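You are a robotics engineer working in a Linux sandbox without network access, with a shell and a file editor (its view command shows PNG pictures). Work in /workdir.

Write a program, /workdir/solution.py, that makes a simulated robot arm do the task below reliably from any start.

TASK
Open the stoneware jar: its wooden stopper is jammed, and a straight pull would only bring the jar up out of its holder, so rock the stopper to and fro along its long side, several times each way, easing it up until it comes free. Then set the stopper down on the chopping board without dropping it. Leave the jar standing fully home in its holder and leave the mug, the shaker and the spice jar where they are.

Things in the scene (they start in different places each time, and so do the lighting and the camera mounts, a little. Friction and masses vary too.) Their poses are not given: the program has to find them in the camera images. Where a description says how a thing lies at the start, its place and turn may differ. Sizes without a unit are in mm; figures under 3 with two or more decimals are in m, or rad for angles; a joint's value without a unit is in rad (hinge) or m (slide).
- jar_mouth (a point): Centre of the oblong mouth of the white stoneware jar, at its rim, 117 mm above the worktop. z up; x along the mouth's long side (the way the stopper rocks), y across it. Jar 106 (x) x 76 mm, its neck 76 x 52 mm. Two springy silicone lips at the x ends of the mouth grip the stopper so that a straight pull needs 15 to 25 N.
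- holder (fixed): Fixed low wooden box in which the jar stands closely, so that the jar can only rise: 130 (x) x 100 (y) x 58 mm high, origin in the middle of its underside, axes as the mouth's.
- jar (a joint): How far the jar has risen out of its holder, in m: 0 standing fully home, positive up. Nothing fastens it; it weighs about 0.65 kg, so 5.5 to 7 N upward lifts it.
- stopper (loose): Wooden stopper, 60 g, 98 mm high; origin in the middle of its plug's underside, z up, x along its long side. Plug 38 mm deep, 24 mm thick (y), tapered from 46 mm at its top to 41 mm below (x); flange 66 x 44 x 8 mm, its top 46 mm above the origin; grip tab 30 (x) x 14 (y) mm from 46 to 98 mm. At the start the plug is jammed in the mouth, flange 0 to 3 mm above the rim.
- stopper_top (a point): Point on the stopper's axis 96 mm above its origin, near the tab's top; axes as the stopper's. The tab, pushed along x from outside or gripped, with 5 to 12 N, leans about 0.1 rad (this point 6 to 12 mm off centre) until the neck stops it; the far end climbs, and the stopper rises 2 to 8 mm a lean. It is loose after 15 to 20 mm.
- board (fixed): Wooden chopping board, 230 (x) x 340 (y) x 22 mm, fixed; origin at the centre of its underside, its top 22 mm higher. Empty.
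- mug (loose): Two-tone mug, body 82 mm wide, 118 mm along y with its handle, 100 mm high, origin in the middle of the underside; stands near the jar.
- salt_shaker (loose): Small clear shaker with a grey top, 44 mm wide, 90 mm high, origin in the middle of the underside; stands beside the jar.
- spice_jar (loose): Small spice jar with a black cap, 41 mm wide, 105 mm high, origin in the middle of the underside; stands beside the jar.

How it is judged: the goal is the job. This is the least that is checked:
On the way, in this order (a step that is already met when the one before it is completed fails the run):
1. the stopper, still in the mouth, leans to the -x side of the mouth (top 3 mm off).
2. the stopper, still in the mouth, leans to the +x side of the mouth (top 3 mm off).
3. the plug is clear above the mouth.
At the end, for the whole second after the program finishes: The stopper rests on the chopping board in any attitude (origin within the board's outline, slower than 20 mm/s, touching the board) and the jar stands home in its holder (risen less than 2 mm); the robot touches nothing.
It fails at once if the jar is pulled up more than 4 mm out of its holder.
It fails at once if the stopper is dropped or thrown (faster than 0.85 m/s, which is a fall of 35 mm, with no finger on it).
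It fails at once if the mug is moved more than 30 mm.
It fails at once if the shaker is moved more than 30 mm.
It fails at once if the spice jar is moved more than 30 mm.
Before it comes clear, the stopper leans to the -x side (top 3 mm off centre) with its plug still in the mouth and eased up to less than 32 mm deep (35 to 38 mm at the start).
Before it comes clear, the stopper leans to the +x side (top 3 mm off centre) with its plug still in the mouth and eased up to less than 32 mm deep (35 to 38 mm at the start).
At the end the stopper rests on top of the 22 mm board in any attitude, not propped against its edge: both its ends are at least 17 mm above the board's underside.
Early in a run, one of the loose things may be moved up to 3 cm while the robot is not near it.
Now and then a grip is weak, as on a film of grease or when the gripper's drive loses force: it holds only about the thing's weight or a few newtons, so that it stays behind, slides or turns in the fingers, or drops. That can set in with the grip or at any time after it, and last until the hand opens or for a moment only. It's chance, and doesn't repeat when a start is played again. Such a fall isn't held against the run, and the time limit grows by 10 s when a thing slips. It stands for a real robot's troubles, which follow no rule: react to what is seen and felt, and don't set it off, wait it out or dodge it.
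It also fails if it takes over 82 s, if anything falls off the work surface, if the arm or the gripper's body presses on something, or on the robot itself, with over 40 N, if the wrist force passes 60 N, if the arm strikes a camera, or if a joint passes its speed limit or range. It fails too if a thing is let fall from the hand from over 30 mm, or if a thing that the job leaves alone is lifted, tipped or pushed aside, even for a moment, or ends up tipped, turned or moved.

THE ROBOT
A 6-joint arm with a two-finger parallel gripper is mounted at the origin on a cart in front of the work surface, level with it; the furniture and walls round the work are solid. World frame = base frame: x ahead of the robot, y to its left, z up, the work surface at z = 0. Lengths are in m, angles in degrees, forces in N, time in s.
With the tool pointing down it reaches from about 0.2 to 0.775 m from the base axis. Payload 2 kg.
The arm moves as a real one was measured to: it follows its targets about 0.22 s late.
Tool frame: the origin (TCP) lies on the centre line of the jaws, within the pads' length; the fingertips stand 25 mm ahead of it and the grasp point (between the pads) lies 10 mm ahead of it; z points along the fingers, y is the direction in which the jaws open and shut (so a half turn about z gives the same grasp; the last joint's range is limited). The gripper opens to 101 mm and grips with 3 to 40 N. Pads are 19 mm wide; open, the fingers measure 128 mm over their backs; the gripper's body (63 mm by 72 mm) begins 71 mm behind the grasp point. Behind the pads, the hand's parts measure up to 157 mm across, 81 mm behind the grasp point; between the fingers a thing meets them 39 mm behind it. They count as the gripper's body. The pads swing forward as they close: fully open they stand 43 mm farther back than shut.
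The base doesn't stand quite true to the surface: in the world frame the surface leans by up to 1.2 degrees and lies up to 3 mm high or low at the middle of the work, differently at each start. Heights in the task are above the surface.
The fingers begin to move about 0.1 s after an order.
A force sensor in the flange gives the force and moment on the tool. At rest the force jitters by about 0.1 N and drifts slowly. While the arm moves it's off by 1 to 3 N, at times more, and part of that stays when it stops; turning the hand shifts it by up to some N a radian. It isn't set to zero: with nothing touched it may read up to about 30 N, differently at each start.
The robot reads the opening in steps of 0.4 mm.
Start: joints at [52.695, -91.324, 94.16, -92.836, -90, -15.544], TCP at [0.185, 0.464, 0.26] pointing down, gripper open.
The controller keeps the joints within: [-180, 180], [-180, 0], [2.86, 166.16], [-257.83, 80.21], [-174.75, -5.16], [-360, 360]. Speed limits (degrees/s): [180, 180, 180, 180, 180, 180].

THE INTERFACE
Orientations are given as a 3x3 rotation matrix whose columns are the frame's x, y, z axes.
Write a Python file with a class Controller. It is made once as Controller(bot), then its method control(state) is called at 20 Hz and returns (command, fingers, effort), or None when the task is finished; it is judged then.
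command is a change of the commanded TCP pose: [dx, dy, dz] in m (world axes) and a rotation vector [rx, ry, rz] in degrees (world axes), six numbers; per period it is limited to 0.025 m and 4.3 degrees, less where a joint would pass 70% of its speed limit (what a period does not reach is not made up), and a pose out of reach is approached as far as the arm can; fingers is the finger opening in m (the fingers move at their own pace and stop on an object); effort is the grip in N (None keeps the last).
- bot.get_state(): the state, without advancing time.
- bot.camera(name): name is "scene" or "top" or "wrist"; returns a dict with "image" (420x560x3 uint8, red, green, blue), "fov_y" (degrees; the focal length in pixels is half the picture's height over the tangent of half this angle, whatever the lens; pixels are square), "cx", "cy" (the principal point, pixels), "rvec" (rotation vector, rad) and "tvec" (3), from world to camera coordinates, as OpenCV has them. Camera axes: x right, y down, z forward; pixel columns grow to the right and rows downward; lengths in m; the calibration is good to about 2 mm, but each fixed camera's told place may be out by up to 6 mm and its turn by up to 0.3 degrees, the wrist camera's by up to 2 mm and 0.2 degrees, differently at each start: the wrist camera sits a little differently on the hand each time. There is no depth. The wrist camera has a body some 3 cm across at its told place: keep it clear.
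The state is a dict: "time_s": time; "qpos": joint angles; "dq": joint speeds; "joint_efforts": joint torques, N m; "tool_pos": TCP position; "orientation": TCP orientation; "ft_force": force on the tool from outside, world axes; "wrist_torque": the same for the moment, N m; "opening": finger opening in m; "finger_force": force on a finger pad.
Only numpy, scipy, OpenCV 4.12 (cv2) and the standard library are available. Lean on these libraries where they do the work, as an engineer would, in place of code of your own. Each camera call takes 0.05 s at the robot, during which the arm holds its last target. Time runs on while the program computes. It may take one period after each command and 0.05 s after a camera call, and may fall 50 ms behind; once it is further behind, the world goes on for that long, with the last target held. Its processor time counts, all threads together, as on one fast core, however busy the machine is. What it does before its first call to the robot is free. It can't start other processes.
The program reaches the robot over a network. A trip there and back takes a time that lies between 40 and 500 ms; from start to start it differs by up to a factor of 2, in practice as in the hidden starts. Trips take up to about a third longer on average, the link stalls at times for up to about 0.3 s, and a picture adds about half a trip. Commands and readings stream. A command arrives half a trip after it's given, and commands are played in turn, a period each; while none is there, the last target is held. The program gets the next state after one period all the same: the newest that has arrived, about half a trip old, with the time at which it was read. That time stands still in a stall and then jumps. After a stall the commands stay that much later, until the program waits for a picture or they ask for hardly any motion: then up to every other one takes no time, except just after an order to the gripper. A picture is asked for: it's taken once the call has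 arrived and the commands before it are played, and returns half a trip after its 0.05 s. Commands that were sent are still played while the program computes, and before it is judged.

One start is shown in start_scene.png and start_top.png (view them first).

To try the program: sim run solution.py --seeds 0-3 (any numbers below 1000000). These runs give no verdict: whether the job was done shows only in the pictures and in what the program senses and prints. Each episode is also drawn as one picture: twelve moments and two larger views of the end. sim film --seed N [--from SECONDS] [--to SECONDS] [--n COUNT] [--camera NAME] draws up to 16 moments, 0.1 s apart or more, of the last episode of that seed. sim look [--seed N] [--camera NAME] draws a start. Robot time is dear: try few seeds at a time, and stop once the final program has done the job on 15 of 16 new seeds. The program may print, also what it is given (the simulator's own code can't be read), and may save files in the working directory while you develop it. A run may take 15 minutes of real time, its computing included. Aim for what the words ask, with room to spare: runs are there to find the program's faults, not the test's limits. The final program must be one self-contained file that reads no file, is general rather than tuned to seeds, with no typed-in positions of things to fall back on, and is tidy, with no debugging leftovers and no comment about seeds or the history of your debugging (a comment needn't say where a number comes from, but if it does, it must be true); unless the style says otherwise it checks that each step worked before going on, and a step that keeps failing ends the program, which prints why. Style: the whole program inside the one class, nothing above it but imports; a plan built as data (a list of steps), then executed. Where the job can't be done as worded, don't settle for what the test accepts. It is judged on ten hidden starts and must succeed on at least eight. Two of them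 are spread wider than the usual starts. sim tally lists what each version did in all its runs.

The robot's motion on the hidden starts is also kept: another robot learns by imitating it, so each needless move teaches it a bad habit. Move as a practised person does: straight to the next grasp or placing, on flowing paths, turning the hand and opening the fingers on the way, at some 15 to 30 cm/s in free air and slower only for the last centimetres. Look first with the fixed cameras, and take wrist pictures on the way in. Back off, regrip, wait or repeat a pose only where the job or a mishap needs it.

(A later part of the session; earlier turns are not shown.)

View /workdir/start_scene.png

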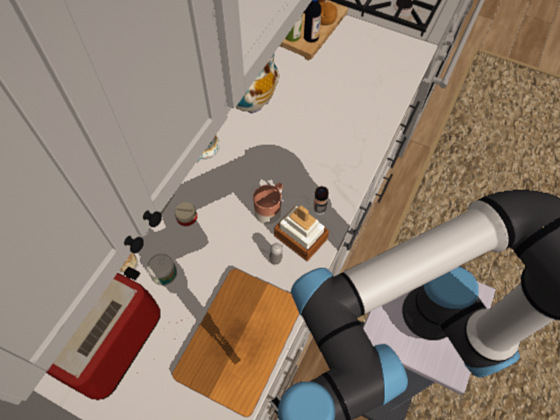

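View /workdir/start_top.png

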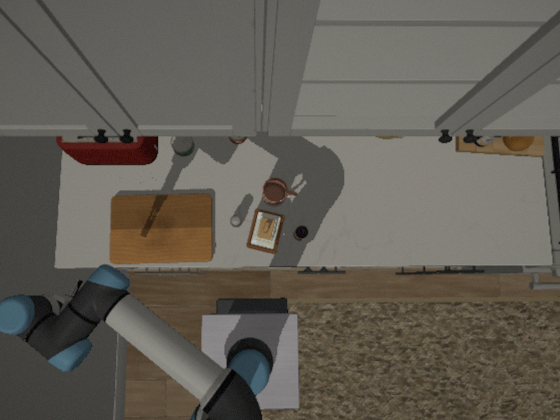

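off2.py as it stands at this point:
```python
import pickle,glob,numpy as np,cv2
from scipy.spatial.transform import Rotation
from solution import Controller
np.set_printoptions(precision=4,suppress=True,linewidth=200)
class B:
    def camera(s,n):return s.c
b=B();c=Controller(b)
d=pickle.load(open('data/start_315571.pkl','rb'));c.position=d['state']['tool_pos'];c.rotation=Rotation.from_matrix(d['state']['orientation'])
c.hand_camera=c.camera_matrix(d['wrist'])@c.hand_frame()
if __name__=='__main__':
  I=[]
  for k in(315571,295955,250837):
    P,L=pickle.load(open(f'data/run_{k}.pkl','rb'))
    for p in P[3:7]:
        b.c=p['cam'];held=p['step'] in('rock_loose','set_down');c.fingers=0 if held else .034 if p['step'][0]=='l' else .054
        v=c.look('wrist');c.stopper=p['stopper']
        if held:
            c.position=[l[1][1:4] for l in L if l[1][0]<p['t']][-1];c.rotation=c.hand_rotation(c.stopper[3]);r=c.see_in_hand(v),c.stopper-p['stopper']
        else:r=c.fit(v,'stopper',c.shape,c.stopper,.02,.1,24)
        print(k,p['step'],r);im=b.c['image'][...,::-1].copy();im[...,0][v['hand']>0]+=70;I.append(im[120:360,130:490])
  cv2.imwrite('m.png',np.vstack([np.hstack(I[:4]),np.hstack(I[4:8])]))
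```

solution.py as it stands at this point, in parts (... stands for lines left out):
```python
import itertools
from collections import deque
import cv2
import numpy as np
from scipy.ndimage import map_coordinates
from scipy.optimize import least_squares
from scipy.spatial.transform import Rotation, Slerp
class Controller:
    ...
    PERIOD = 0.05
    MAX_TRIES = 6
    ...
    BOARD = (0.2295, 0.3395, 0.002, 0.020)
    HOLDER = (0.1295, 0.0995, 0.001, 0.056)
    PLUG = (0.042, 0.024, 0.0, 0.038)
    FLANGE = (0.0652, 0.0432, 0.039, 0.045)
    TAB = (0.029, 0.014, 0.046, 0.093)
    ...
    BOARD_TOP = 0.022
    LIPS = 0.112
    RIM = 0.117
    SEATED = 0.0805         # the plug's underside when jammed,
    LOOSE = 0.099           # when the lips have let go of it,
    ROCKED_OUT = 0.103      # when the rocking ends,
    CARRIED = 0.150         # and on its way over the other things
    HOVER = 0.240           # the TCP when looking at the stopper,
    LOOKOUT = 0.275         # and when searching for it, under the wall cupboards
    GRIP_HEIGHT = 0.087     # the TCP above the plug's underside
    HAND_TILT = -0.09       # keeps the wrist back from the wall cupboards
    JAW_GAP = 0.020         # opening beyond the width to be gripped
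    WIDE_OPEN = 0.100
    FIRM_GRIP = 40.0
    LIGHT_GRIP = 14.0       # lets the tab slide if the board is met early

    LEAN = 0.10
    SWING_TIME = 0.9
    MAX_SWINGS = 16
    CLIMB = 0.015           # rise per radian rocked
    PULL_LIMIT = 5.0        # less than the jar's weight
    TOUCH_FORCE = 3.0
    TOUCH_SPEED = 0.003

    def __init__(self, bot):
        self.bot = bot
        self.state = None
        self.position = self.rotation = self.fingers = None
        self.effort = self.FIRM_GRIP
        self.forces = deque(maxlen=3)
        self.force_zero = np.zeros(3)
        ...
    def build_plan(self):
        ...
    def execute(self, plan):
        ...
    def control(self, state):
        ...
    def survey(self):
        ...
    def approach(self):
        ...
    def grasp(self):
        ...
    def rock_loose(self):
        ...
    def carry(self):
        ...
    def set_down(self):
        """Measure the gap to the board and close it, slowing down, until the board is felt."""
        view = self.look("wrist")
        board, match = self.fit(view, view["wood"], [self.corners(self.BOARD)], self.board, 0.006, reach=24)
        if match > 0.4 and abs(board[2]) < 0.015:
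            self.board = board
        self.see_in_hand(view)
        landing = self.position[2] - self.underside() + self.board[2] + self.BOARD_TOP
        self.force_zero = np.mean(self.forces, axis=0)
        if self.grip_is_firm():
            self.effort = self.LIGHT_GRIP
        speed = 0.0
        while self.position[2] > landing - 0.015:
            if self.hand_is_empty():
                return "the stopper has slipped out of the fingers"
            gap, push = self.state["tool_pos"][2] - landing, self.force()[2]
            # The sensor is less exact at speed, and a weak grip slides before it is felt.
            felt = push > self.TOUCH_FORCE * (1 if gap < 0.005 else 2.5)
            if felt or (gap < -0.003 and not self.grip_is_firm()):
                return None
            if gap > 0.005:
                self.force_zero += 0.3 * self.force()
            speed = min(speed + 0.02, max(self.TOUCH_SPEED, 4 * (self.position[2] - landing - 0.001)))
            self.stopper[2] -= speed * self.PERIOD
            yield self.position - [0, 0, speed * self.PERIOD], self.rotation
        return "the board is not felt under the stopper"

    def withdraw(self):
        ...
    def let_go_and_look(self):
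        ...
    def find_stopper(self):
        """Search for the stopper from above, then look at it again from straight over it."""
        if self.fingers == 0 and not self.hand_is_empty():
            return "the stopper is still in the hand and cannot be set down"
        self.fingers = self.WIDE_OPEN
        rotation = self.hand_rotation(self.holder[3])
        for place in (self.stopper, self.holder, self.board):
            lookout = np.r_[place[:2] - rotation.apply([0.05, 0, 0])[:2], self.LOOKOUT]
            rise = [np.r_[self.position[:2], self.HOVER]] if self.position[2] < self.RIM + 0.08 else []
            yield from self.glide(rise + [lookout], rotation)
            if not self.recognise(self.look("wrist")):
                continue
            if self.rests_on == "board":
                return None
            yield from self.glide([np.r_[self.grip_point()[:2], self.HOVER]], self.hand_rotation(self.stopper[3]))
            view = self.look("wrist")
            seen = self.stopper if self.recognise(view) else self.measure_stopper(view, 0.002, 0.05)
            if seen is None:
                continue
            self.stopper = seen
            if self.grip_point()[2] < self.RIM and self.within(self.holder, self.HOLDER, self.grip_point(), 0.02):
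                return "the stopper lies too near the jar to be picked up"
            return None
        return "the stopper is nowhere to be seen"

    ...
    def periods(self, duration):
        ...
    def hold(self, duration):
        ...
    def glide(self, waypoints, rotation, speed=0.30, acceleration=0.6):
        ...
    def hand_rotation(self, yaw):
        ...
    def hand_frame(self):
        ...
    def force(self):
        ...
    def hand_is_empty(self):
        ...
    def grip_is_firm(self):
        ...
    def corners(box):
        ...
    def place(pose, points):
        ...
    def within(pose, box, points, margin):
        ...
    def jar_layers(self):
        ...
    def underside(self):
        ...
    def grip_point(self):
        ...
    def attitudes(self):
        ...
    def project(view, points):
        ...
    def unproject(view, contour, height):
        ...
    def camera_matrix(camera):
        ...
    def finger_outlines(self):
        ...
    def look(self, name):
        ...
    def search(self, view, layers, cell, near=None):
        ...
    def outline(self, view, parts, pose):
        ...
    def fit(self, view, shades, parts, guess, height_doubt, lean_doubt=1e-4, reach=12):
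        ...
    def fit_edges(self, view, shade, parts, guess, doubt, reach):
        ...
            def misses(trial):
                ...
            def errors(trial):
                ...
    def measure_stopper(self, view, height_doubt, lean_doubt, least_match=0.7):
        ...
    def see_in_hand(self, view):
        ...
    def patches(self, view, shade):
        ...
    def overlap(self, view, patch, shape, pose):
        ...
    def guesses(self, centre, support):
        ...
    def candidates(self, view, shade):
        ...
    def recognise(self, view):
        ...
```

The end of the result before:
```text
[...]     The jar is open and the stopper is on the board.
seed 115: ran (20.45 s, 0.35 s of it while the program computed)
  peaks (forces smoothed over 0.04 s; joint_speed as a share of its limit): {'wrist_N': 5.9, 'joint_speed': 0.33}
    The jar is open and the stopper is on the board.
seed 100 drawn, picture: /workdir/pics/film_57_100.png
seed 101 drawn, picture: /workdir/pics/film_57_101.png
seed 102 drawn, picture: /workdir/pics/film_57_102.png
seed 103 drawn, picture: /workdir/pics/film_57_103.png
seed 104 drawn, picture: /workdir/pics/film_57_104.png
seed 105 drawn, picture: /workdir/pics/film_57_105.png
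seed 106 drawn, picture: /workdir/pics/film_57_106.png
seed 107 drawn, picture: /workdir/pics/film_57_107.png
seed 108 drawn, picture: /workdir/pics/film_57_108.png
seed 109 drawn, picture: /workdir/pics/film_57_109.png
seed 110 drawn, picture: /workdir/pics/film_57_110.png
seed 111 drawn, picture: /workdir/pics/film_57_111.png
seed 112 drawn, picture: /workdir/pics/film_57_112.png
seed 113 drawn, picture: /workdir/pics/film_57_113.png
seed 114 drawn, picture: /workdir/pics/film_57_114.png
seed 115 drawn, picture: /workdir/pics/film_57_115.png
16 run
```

```bash
cd /workdir; python3 -c "
import cv2,numpy as np
def t(i):
    m=cv2.imread(f'pics/film_57_{i}.png');return np.hstack([m[:225,:300],m[450:675,900:],cv2.resize(m[675:],(600,225),interpolation=3)])
for n,r in(('m',range(100,108)),('m2',range(108,116))):cv2.imwrite(n+'.png',np.vstack([t(i) for i in r]))"; sim film --seed 114 --from 17 --to 25.3 --n 12 --camera wrist; sim tally
```

View /workdir/m.png

View /workdir/m2.png

```text
picture: /workdir/pics/part_2_114.png
version 1, grab.py: 8 runs, on seeds 0-7; peak wrist force 0 N, highest fall 0 mm, largest shift of a thing to be left alone 0 mm
version 2, exp.py: 5 runs, on seeds 0-4; peak wrist force 0 N, highest fall 0 mm, largest shift of a thing to be left alone 0 mm
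version 3, exp2.py: 1 runs, on seeds 0; peak wrist force 7 N, highest fall 0 mm, largest shift of a thing to be left alone 0 mm
version 4, exp2.py: 1 runs, on seeds 0; peak wrist force 7 N, highest fall 0 mm, largest shift of a thing to be left alone 0 mm
version 5, dbg.py: 4 runs, on seeds 1-4; peak wrist force 67 N, highest fall 5 mm, largest shift of a thing to be left alone 0 mm
version 6, dbg.py: 6 runs, on seeds 0-2,5-7; peak wrist force 22 N, highest fall 4 mm, largest shift of a thing to be left alone 0 mm
version 7, drop.py: 4 runs, on seeds 0-3; peak wrist force 61 N, highest fall 110 mm, largest shift of a thing to be left alone 0 mm
version 8, drop.py: 4 runs, on seeds 1-4; peak wrist force 15 N, highest fall 124 mm, largest shift of a thing to be left alone 0 mm
version 9, lean.py: 2 runs, on seeds 8-9; peak wrist force 20 N, highest fall 0 mm, largest shift of a thing to be left alone 0 mm
version 10, dbg.py: 6 runs, on seeds 10-15; peak wrist force 24 N, highest fall 0 mm, largest shift of a thing to be left alone 0 mm
version 11, solution.py as it stands: 16 runs, on seeds 100-115; peak wrist force 25 N, highest fall 0 mm, largest shift of a thing to be left alone 0 mm
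```

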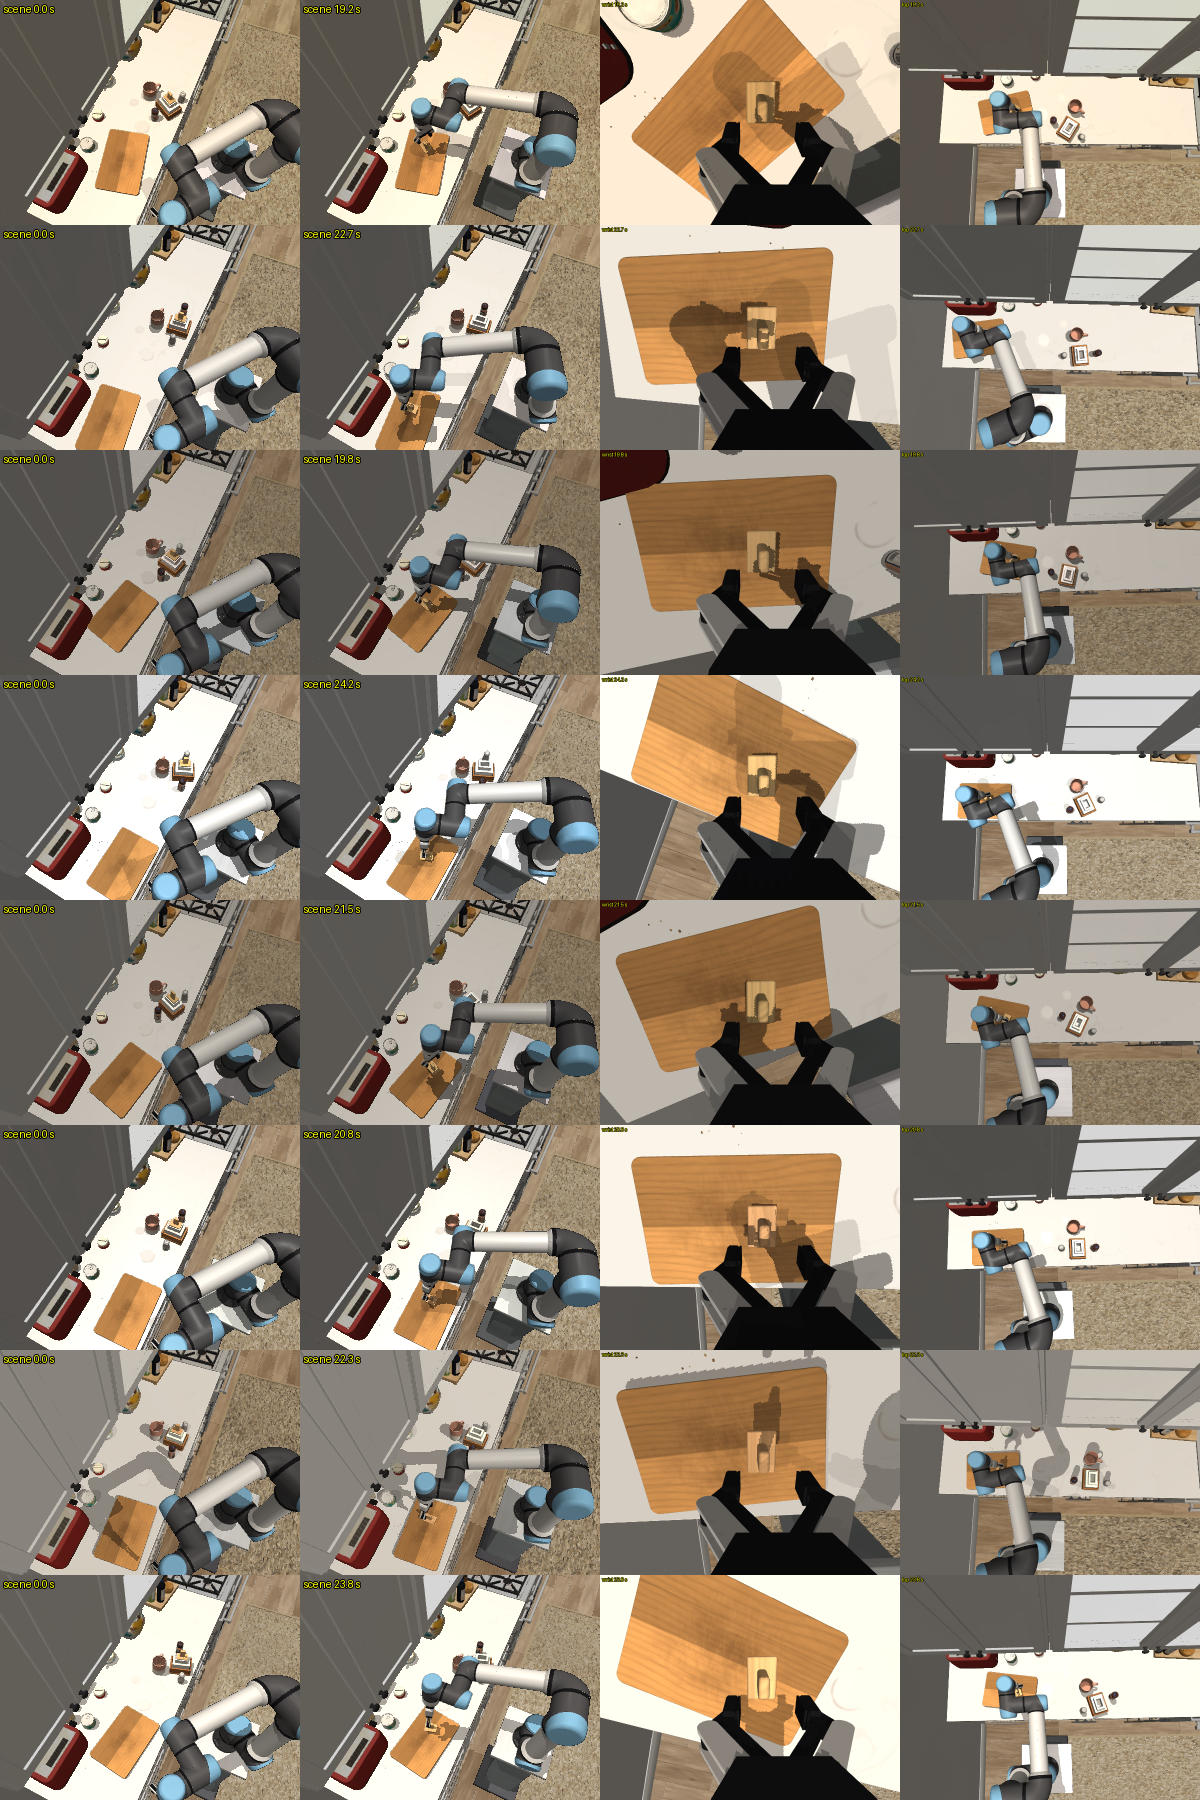

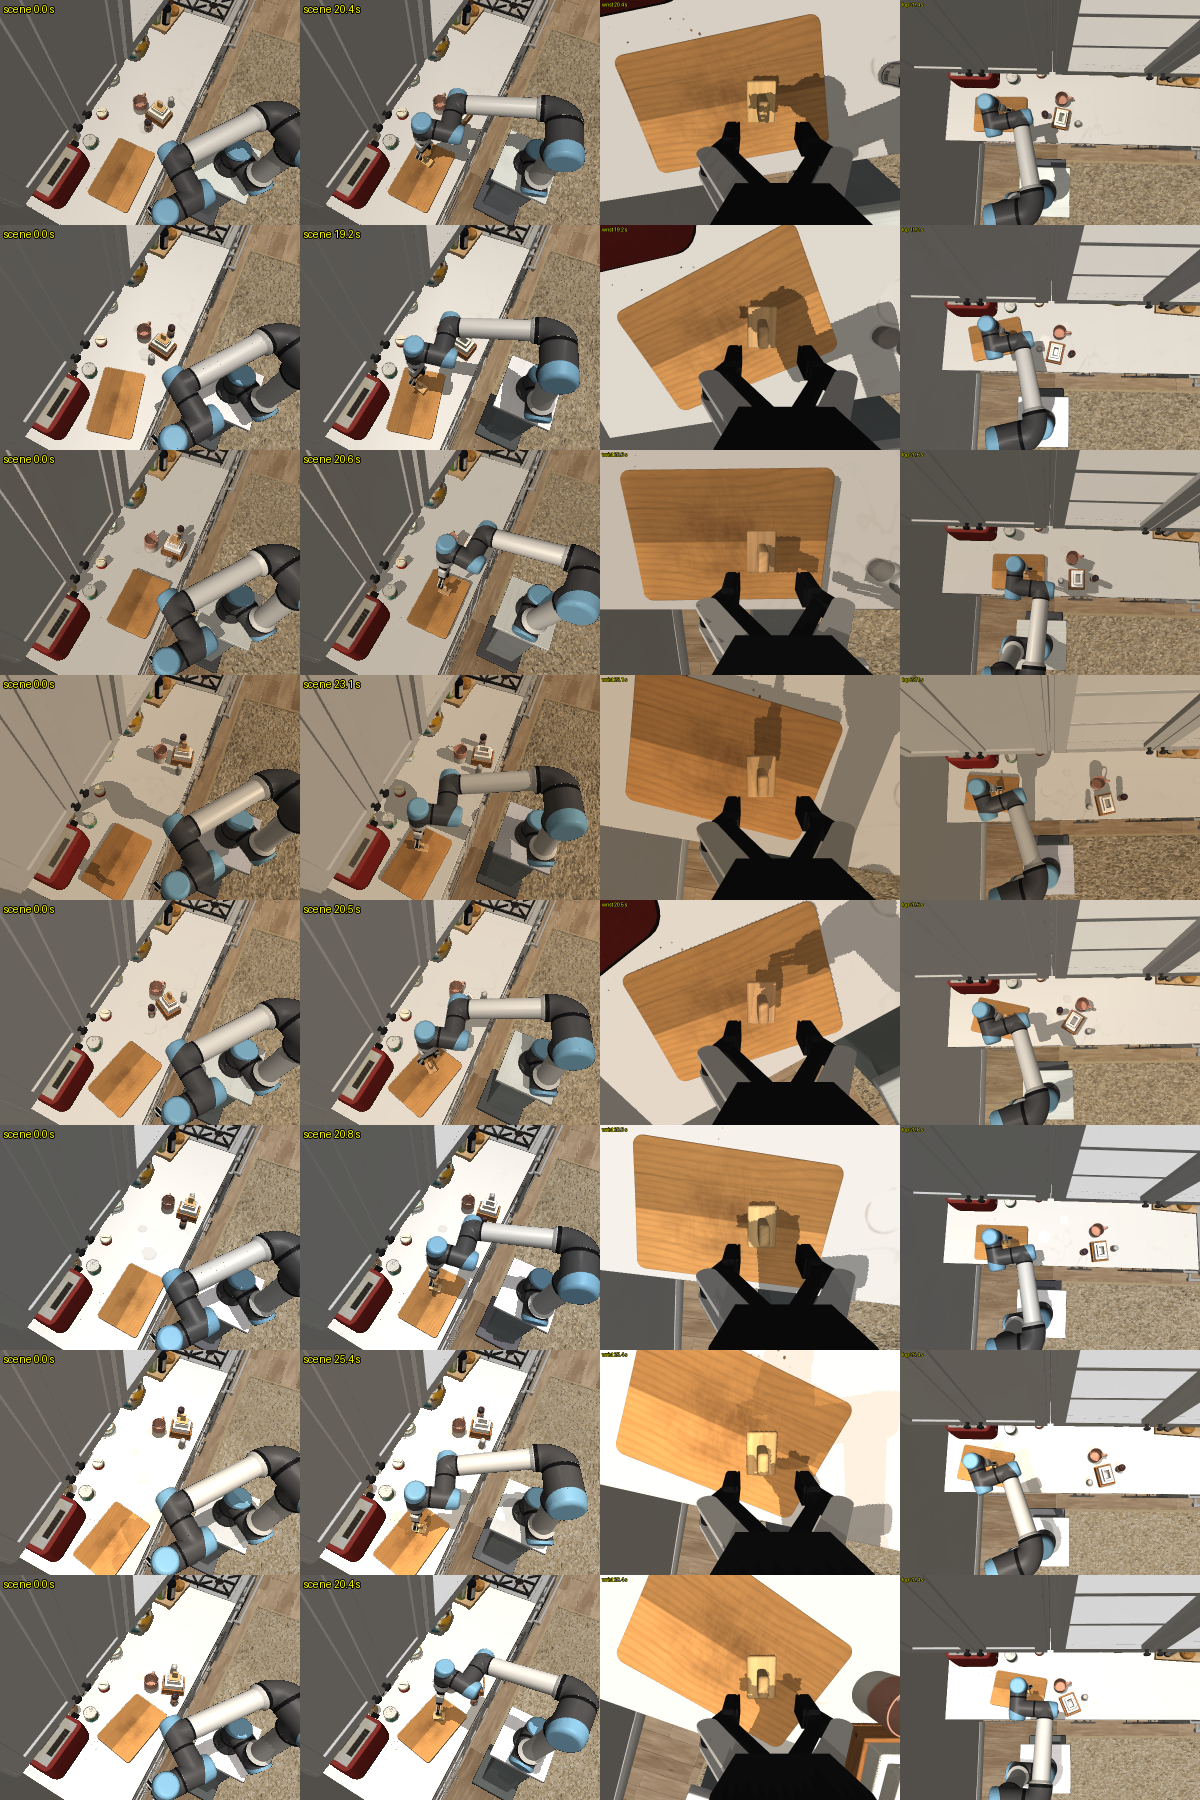

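```bash
cd /workdir; cat > off4.py <<'E'
from off2 import *
for k,step in((334168,'let_go_and_look'),(305289,'let_go_and_look'),(294910,'find_stopper'),(250837,'find_stopper'),(204686,'find_stopper'),(305289,'find_stopper')):
    P=[p for p in pickle.load(open(f'data/run_{k}.pkl','rb'))[0] if p['step']==step]
    it=iter(P+[P[-1]]*6);b.camera=lambda n:next(it)['cam'];c.state=dict(opening=0.,finger_force=0.);b.get_state=lambda:c.state
    c.holder,c.board,c.stopper=P[0]['holder'],P[0]['board'],P[0]['stopper'];c.shape=c.upright;c.grip_width=.014;c.rests_on='jar';c.fingers=0.
    c.position=c.grip_point();c.rotation=c.hand_rotation(c.holder[3]);g=getattr(c,step)()
    try:
        while 1:c.position,c.rotation=next(g)
    except StopIteration as e:print(k,step,e.value,c.rests_on,c.stopper)
E
python3 off4.py; mkdir -p dev; mv data m.png m2.png $(ls *.py | grep -v solution.py) dev/; rm -rf __pycache__; ls
```

View /workdir/pics/part_2_114.png

```text
334168 let_go_and_look None jar [ 0.4204 -0.155   0.0825  0.3459 -0.0004]
305289 let_go_and_look None jar [ 0.4454 -0.1981  0.077   0.1083 -0.0298]
294910 find_stopper None something else [ 0.4919  0.168   0.0143 -1.5181 -0.2306]
250837 find_stopper None something else [ 0.4447  0.1338  0.0388 -0.0096  0.0333]
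204686 find_stopper None board [ 0.4429  0.2161  0.0288 -0.4951 -0.0491]
305289 find_stopper the stopper is nowhere to be seen jar [0.4472 0.2217 0.1445 0.1077 0.    ]
dev
pics
solution.py
start_scene.png
start_top.png
```

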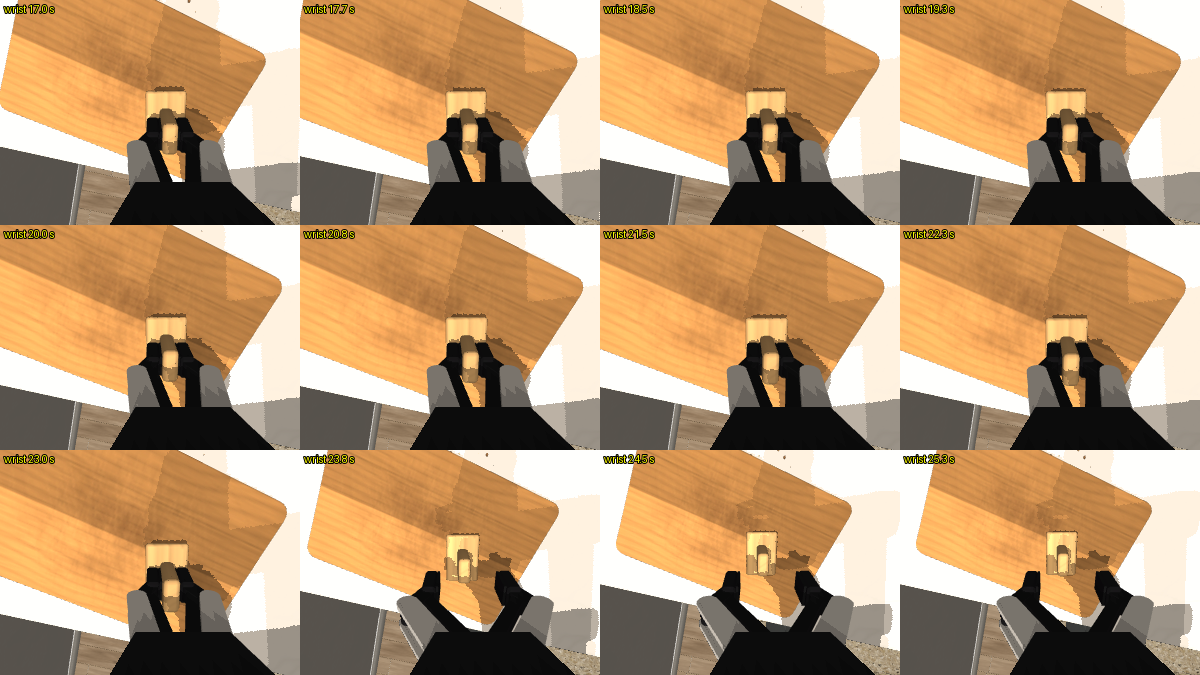

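```bash
cd /workdir; python3 - <<'E'
s=open('solution.py').read()
def R(a,b,n=1):
    global s
    assert s.count(a)==n,(a,s.count(a))
    s=s.replace(a,b)
R('''"""Measure the gap to the board and close it, slowing down, until the board is felt."""''','''"""Measure the gap to the board and close it, slowing down, until the board is felt.

        A weak grip slides before anything is felt, so the hand goes only a little past the gap.
        """''')
R("landing - 0.015:","landing - self.OVERTRAVEL:")
R("    TOUCH_SPEED = 0.003\n","    TOUCH_SPEED = 0.003\n    OVERTRAVEL = 0.005\n")
R('''            # The sensor is less exact at speed, and a weak grip slides before it is felt.
            felt = push > self.TOUCH_FORCE * (1 if gap < 0.005 else 2.5)
            if felt or (gap < -0.003 and not self.grip_is_firm()):
                return None
''','''            # The sensor is less exact at speed.
            if push > self.TOUCH_FORCE * (1 if gap < 0.005 else 2.5):
                break
''')
R('''        return "the board is not felt under the stopper"
''','')
R('''        if self.fingers == 0 and not self.hand_is_empty():
            return "the stopper is still in the hand and cannot be set down"
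''','')
open('solution.py','w').write(s)
E
sim run solution.py --seeds 200-215 | grep -v 'printed\|drawn'; sim tally | tail -1; python3 -c "
import cv2,numpy as np,glob
t=lambda i:cv2.resize(cv2.imread(glob.glob(f'pics/film_*_{i}.png')[0])[675:],(660,248),interpolation=3)
cv2.imwrite('dev/m.png',np.vstack([np.hstack([t(i),t(i+1)]) for i in range(200,216,2)]))"
```

View /workdir/dev/m.png

```text
seed 200: ran (19.63 s, 0.39 s of it while the program computed)
  peaks (forces smoothed over 0.04 s; joint_speed as a share of its limit): {'wrist_N': 14.57, 'joint_speed': 0.33}
    The jar is open and the stopper is on the board.
seed 201: ran (20.52 s, 0.21 s of it while the program computed)
  peaks (forces smoothed over 0.04 s; joint_speed as a share of its limit): {'wrist_N': 17.36, 'joint_speed': 0.29}
    The jar is open and the stopper is on the board.
seed 202: ran (20.63 s, 0.21 s of it while the program computed)
  peaks (forces smoothed over 0.04 s; joint_speed as a share of its limit): {'wrist_N': 14.39, 'joint_speed': 0.33}
    The jar is open and the stopper is on the board.
seed 203: ran (20.62 s, 0.21 s of it while the program computed)
  peaks (forces smoothed over 0.04 s; joint_speed as a share of its limit): {'wrist_N': 19.24, 'joint_speed': 0.27}
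    The jar is open and the stopper is on the board.
seed 204: ran (20.47 s, 0.28 s of it while the program computed)
  peaks (forces smoothed over 0.04 s; joint_speed as a share of its limit): {'wrist_N': 16.54, 'joint_speed': 0.29}
    The jar is open and the stopper is on the board.
seed 205: ran (28.3 s, 0.28 s of it while the program computed)
  peaks (forces smoothed over 0.04 s; joint_speed as a share of its limit): {'wrist_N': 17.43, 'joint_speed': 0.34}
    rock_loose: the grip has gone weak
    rock_loose: the grip has gone weak
    rock_loose: the grip has gone weak
    The jar is open and the stopper is on the board.
seed 206: ran (20.17 s, 0.46 s of it while the program computed)
  peaks (forces smoothed over 0.04 s; joint_speed as a share of its limit): {'wrist_N': 14.98, 'joint_speed': 0.28}
    The jar is open and the stopper is on the board.
seed 207: ran (22.25 s, 0.37 s of it while the program computed)
  peaks (forces smoothed over 0.04 s; joint_speed as a share of its limit): {'wrist_N': 18.82, 'joint_speed': 0.3}
    rock_loose: the grip has gone weak
    The jar is open and the stopper is on the board.
seed 208: ran (21.53 s, 0.15 s of it while the program computed)
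  peaks (forces smoothed over 0.04 s; joint_speed as a share of its limit): {'wrist_N': 16.5, 'joint_speed': 0.33}
    The jar is open and the stopper is on the board.
seed 209: ran (20.67 s, 0.2 s of it while the program computed)
  peaks (forces smoothed over 0.04 s; joint_speed as a share of its limit): {'wrist_N': 6.91, 'joint_speed': 0.27}
    The jar is open and the stopper is on the board.
seed 210: ran (20.07 s, 0.33 s of it while the program computed)
  peaks (forces smoothed over 0.04 s; joint_speed as a share of its limit): {'wrist_N': 14.62, 'joint_speed': 0.33}
    The jar is open and the stopper is on the board.
seed 211: ran (20.41 s, 0.23 s of it while the program computed)
  peaks (forces smoothed over 0.04 s; joint_speed as a share of its limit): {'wrist_N': 13.95, 'joint_speed': 0.28}
    The jar is open and the stopper is on the board.
seed 212: ran (21.04 s, 0.24 s of it while the program computed)
  peaks (forces smoothed over 0.04 s; joint_speed as a share of its limit): {'wrist_N': 17.88, 'joint_speed': 0.34}
    The jar is open and the stopper is on the board.
seed 213: ran (20.53 s, 0.21 s of it while the program computed)
  peaks (forces smoothed over 0.04 s; joint_speed as a share of its limit): {'wrist_N': 13.49, 'joint_speed': 0.33}
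    The jar is open and the stopper is on the board.
seed 214: ran (23.53 s, 0.33 s of it while the program computed)
  peaks (forces smoothed over 0.04 s; joint_speed as a share of its limit): {'wrist_N': 17.69, 'joint_speed': 0.33}
    rock_loose: the grip has gone weak
    The jar is open and the stopper is on the board.
seed 215: ran (20.27 s, 0.23 s of it while the program computed)
  peaks (forces smoothed over 0.04 s; joint_speed as a share of its limit): {'wrist_N': 15.86, 'joint_speed': 0.31}
    The jar is open and the stopper is on the board.
16 run
version 12, solution.py as it stands: 16 runs, on seeds 200-215; peak wrist force 19 N, highest fall 0 mm, largest shift of a thing to be left alone 0 mm
```

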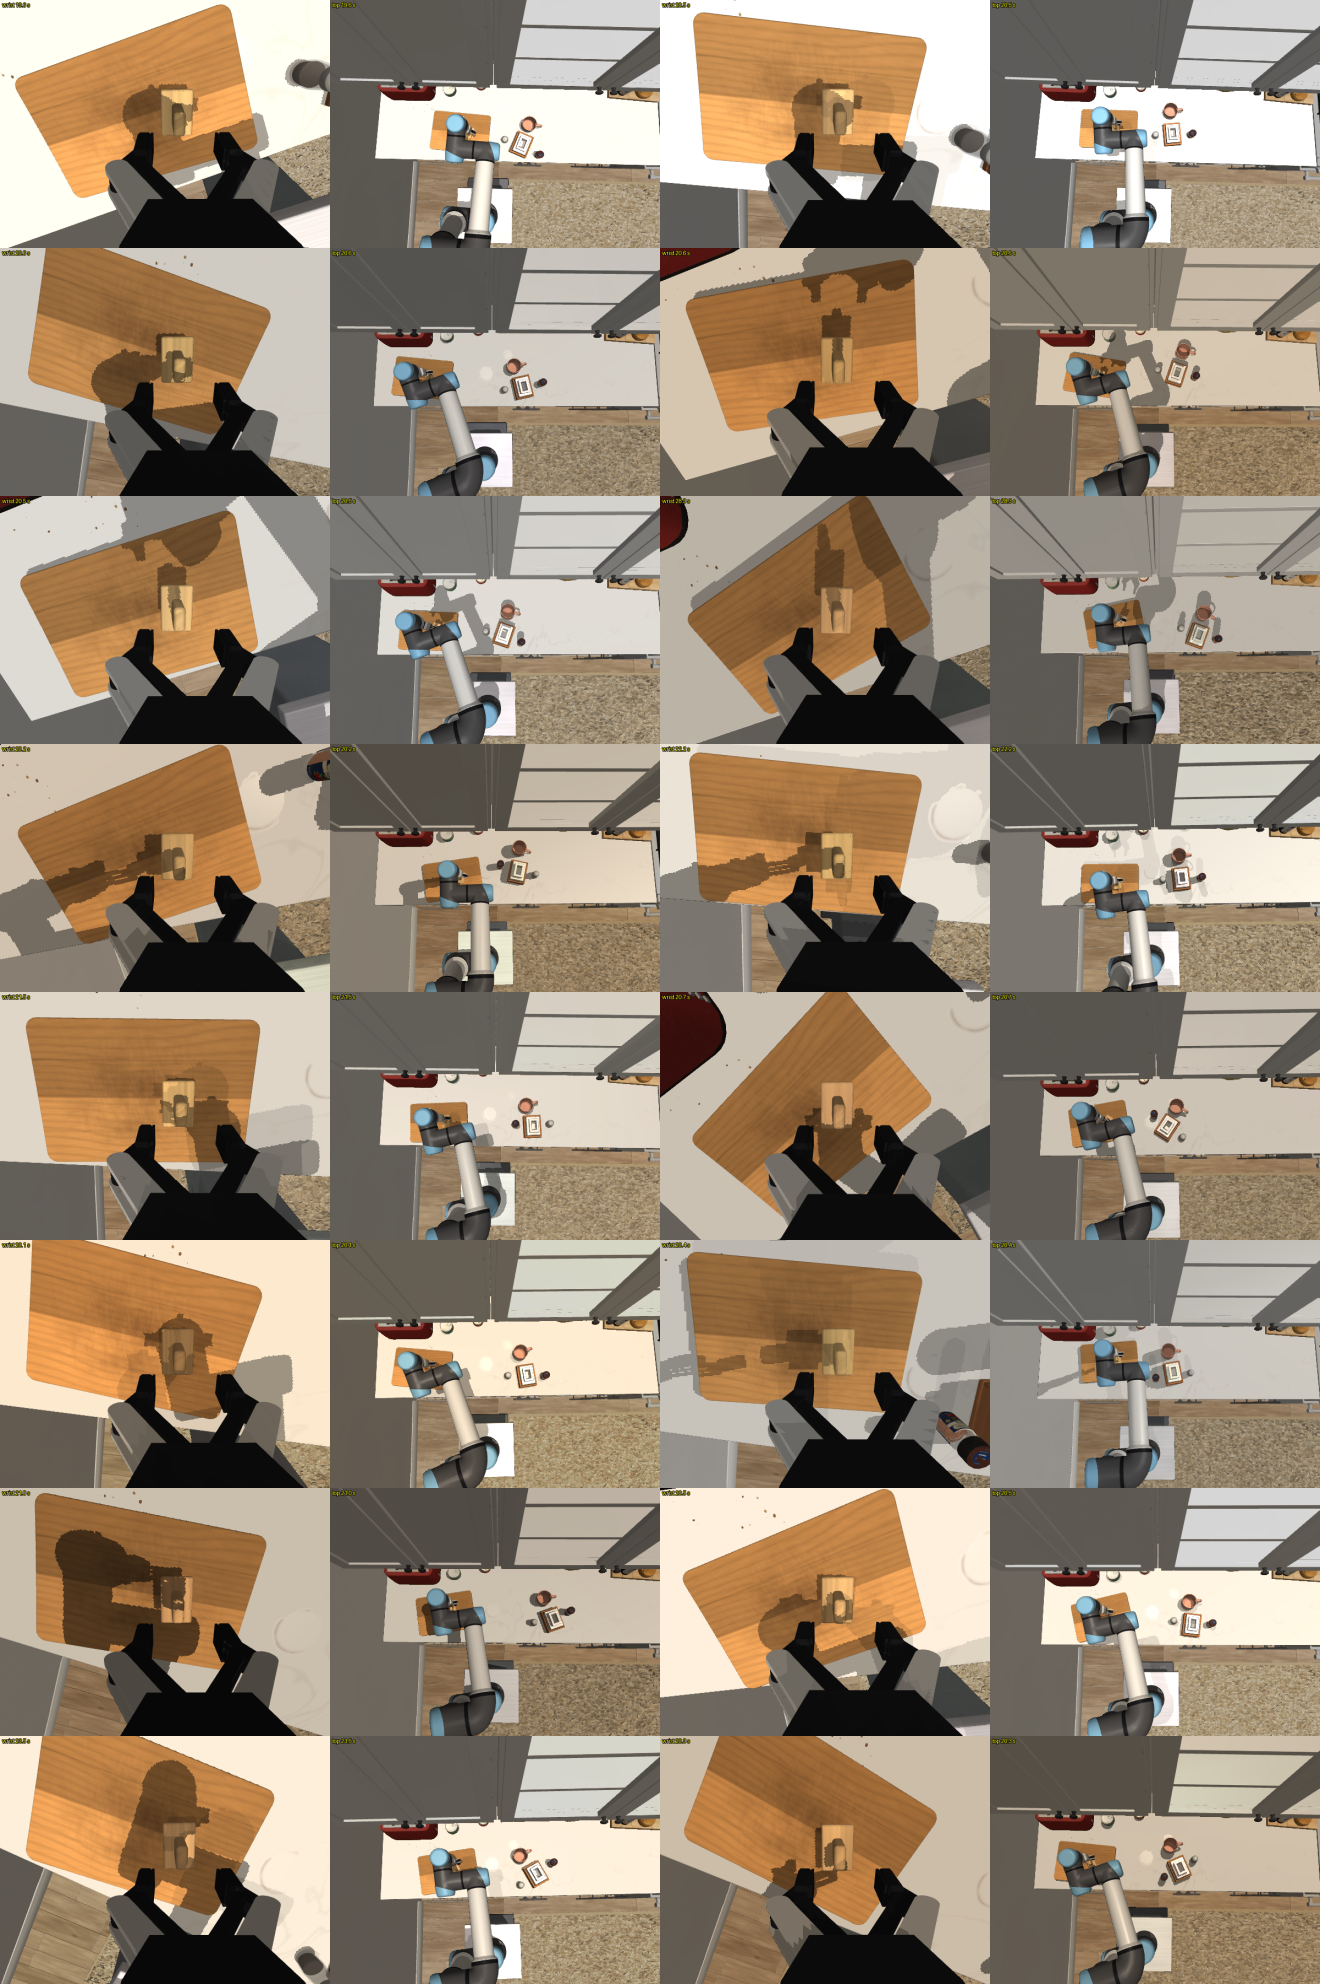

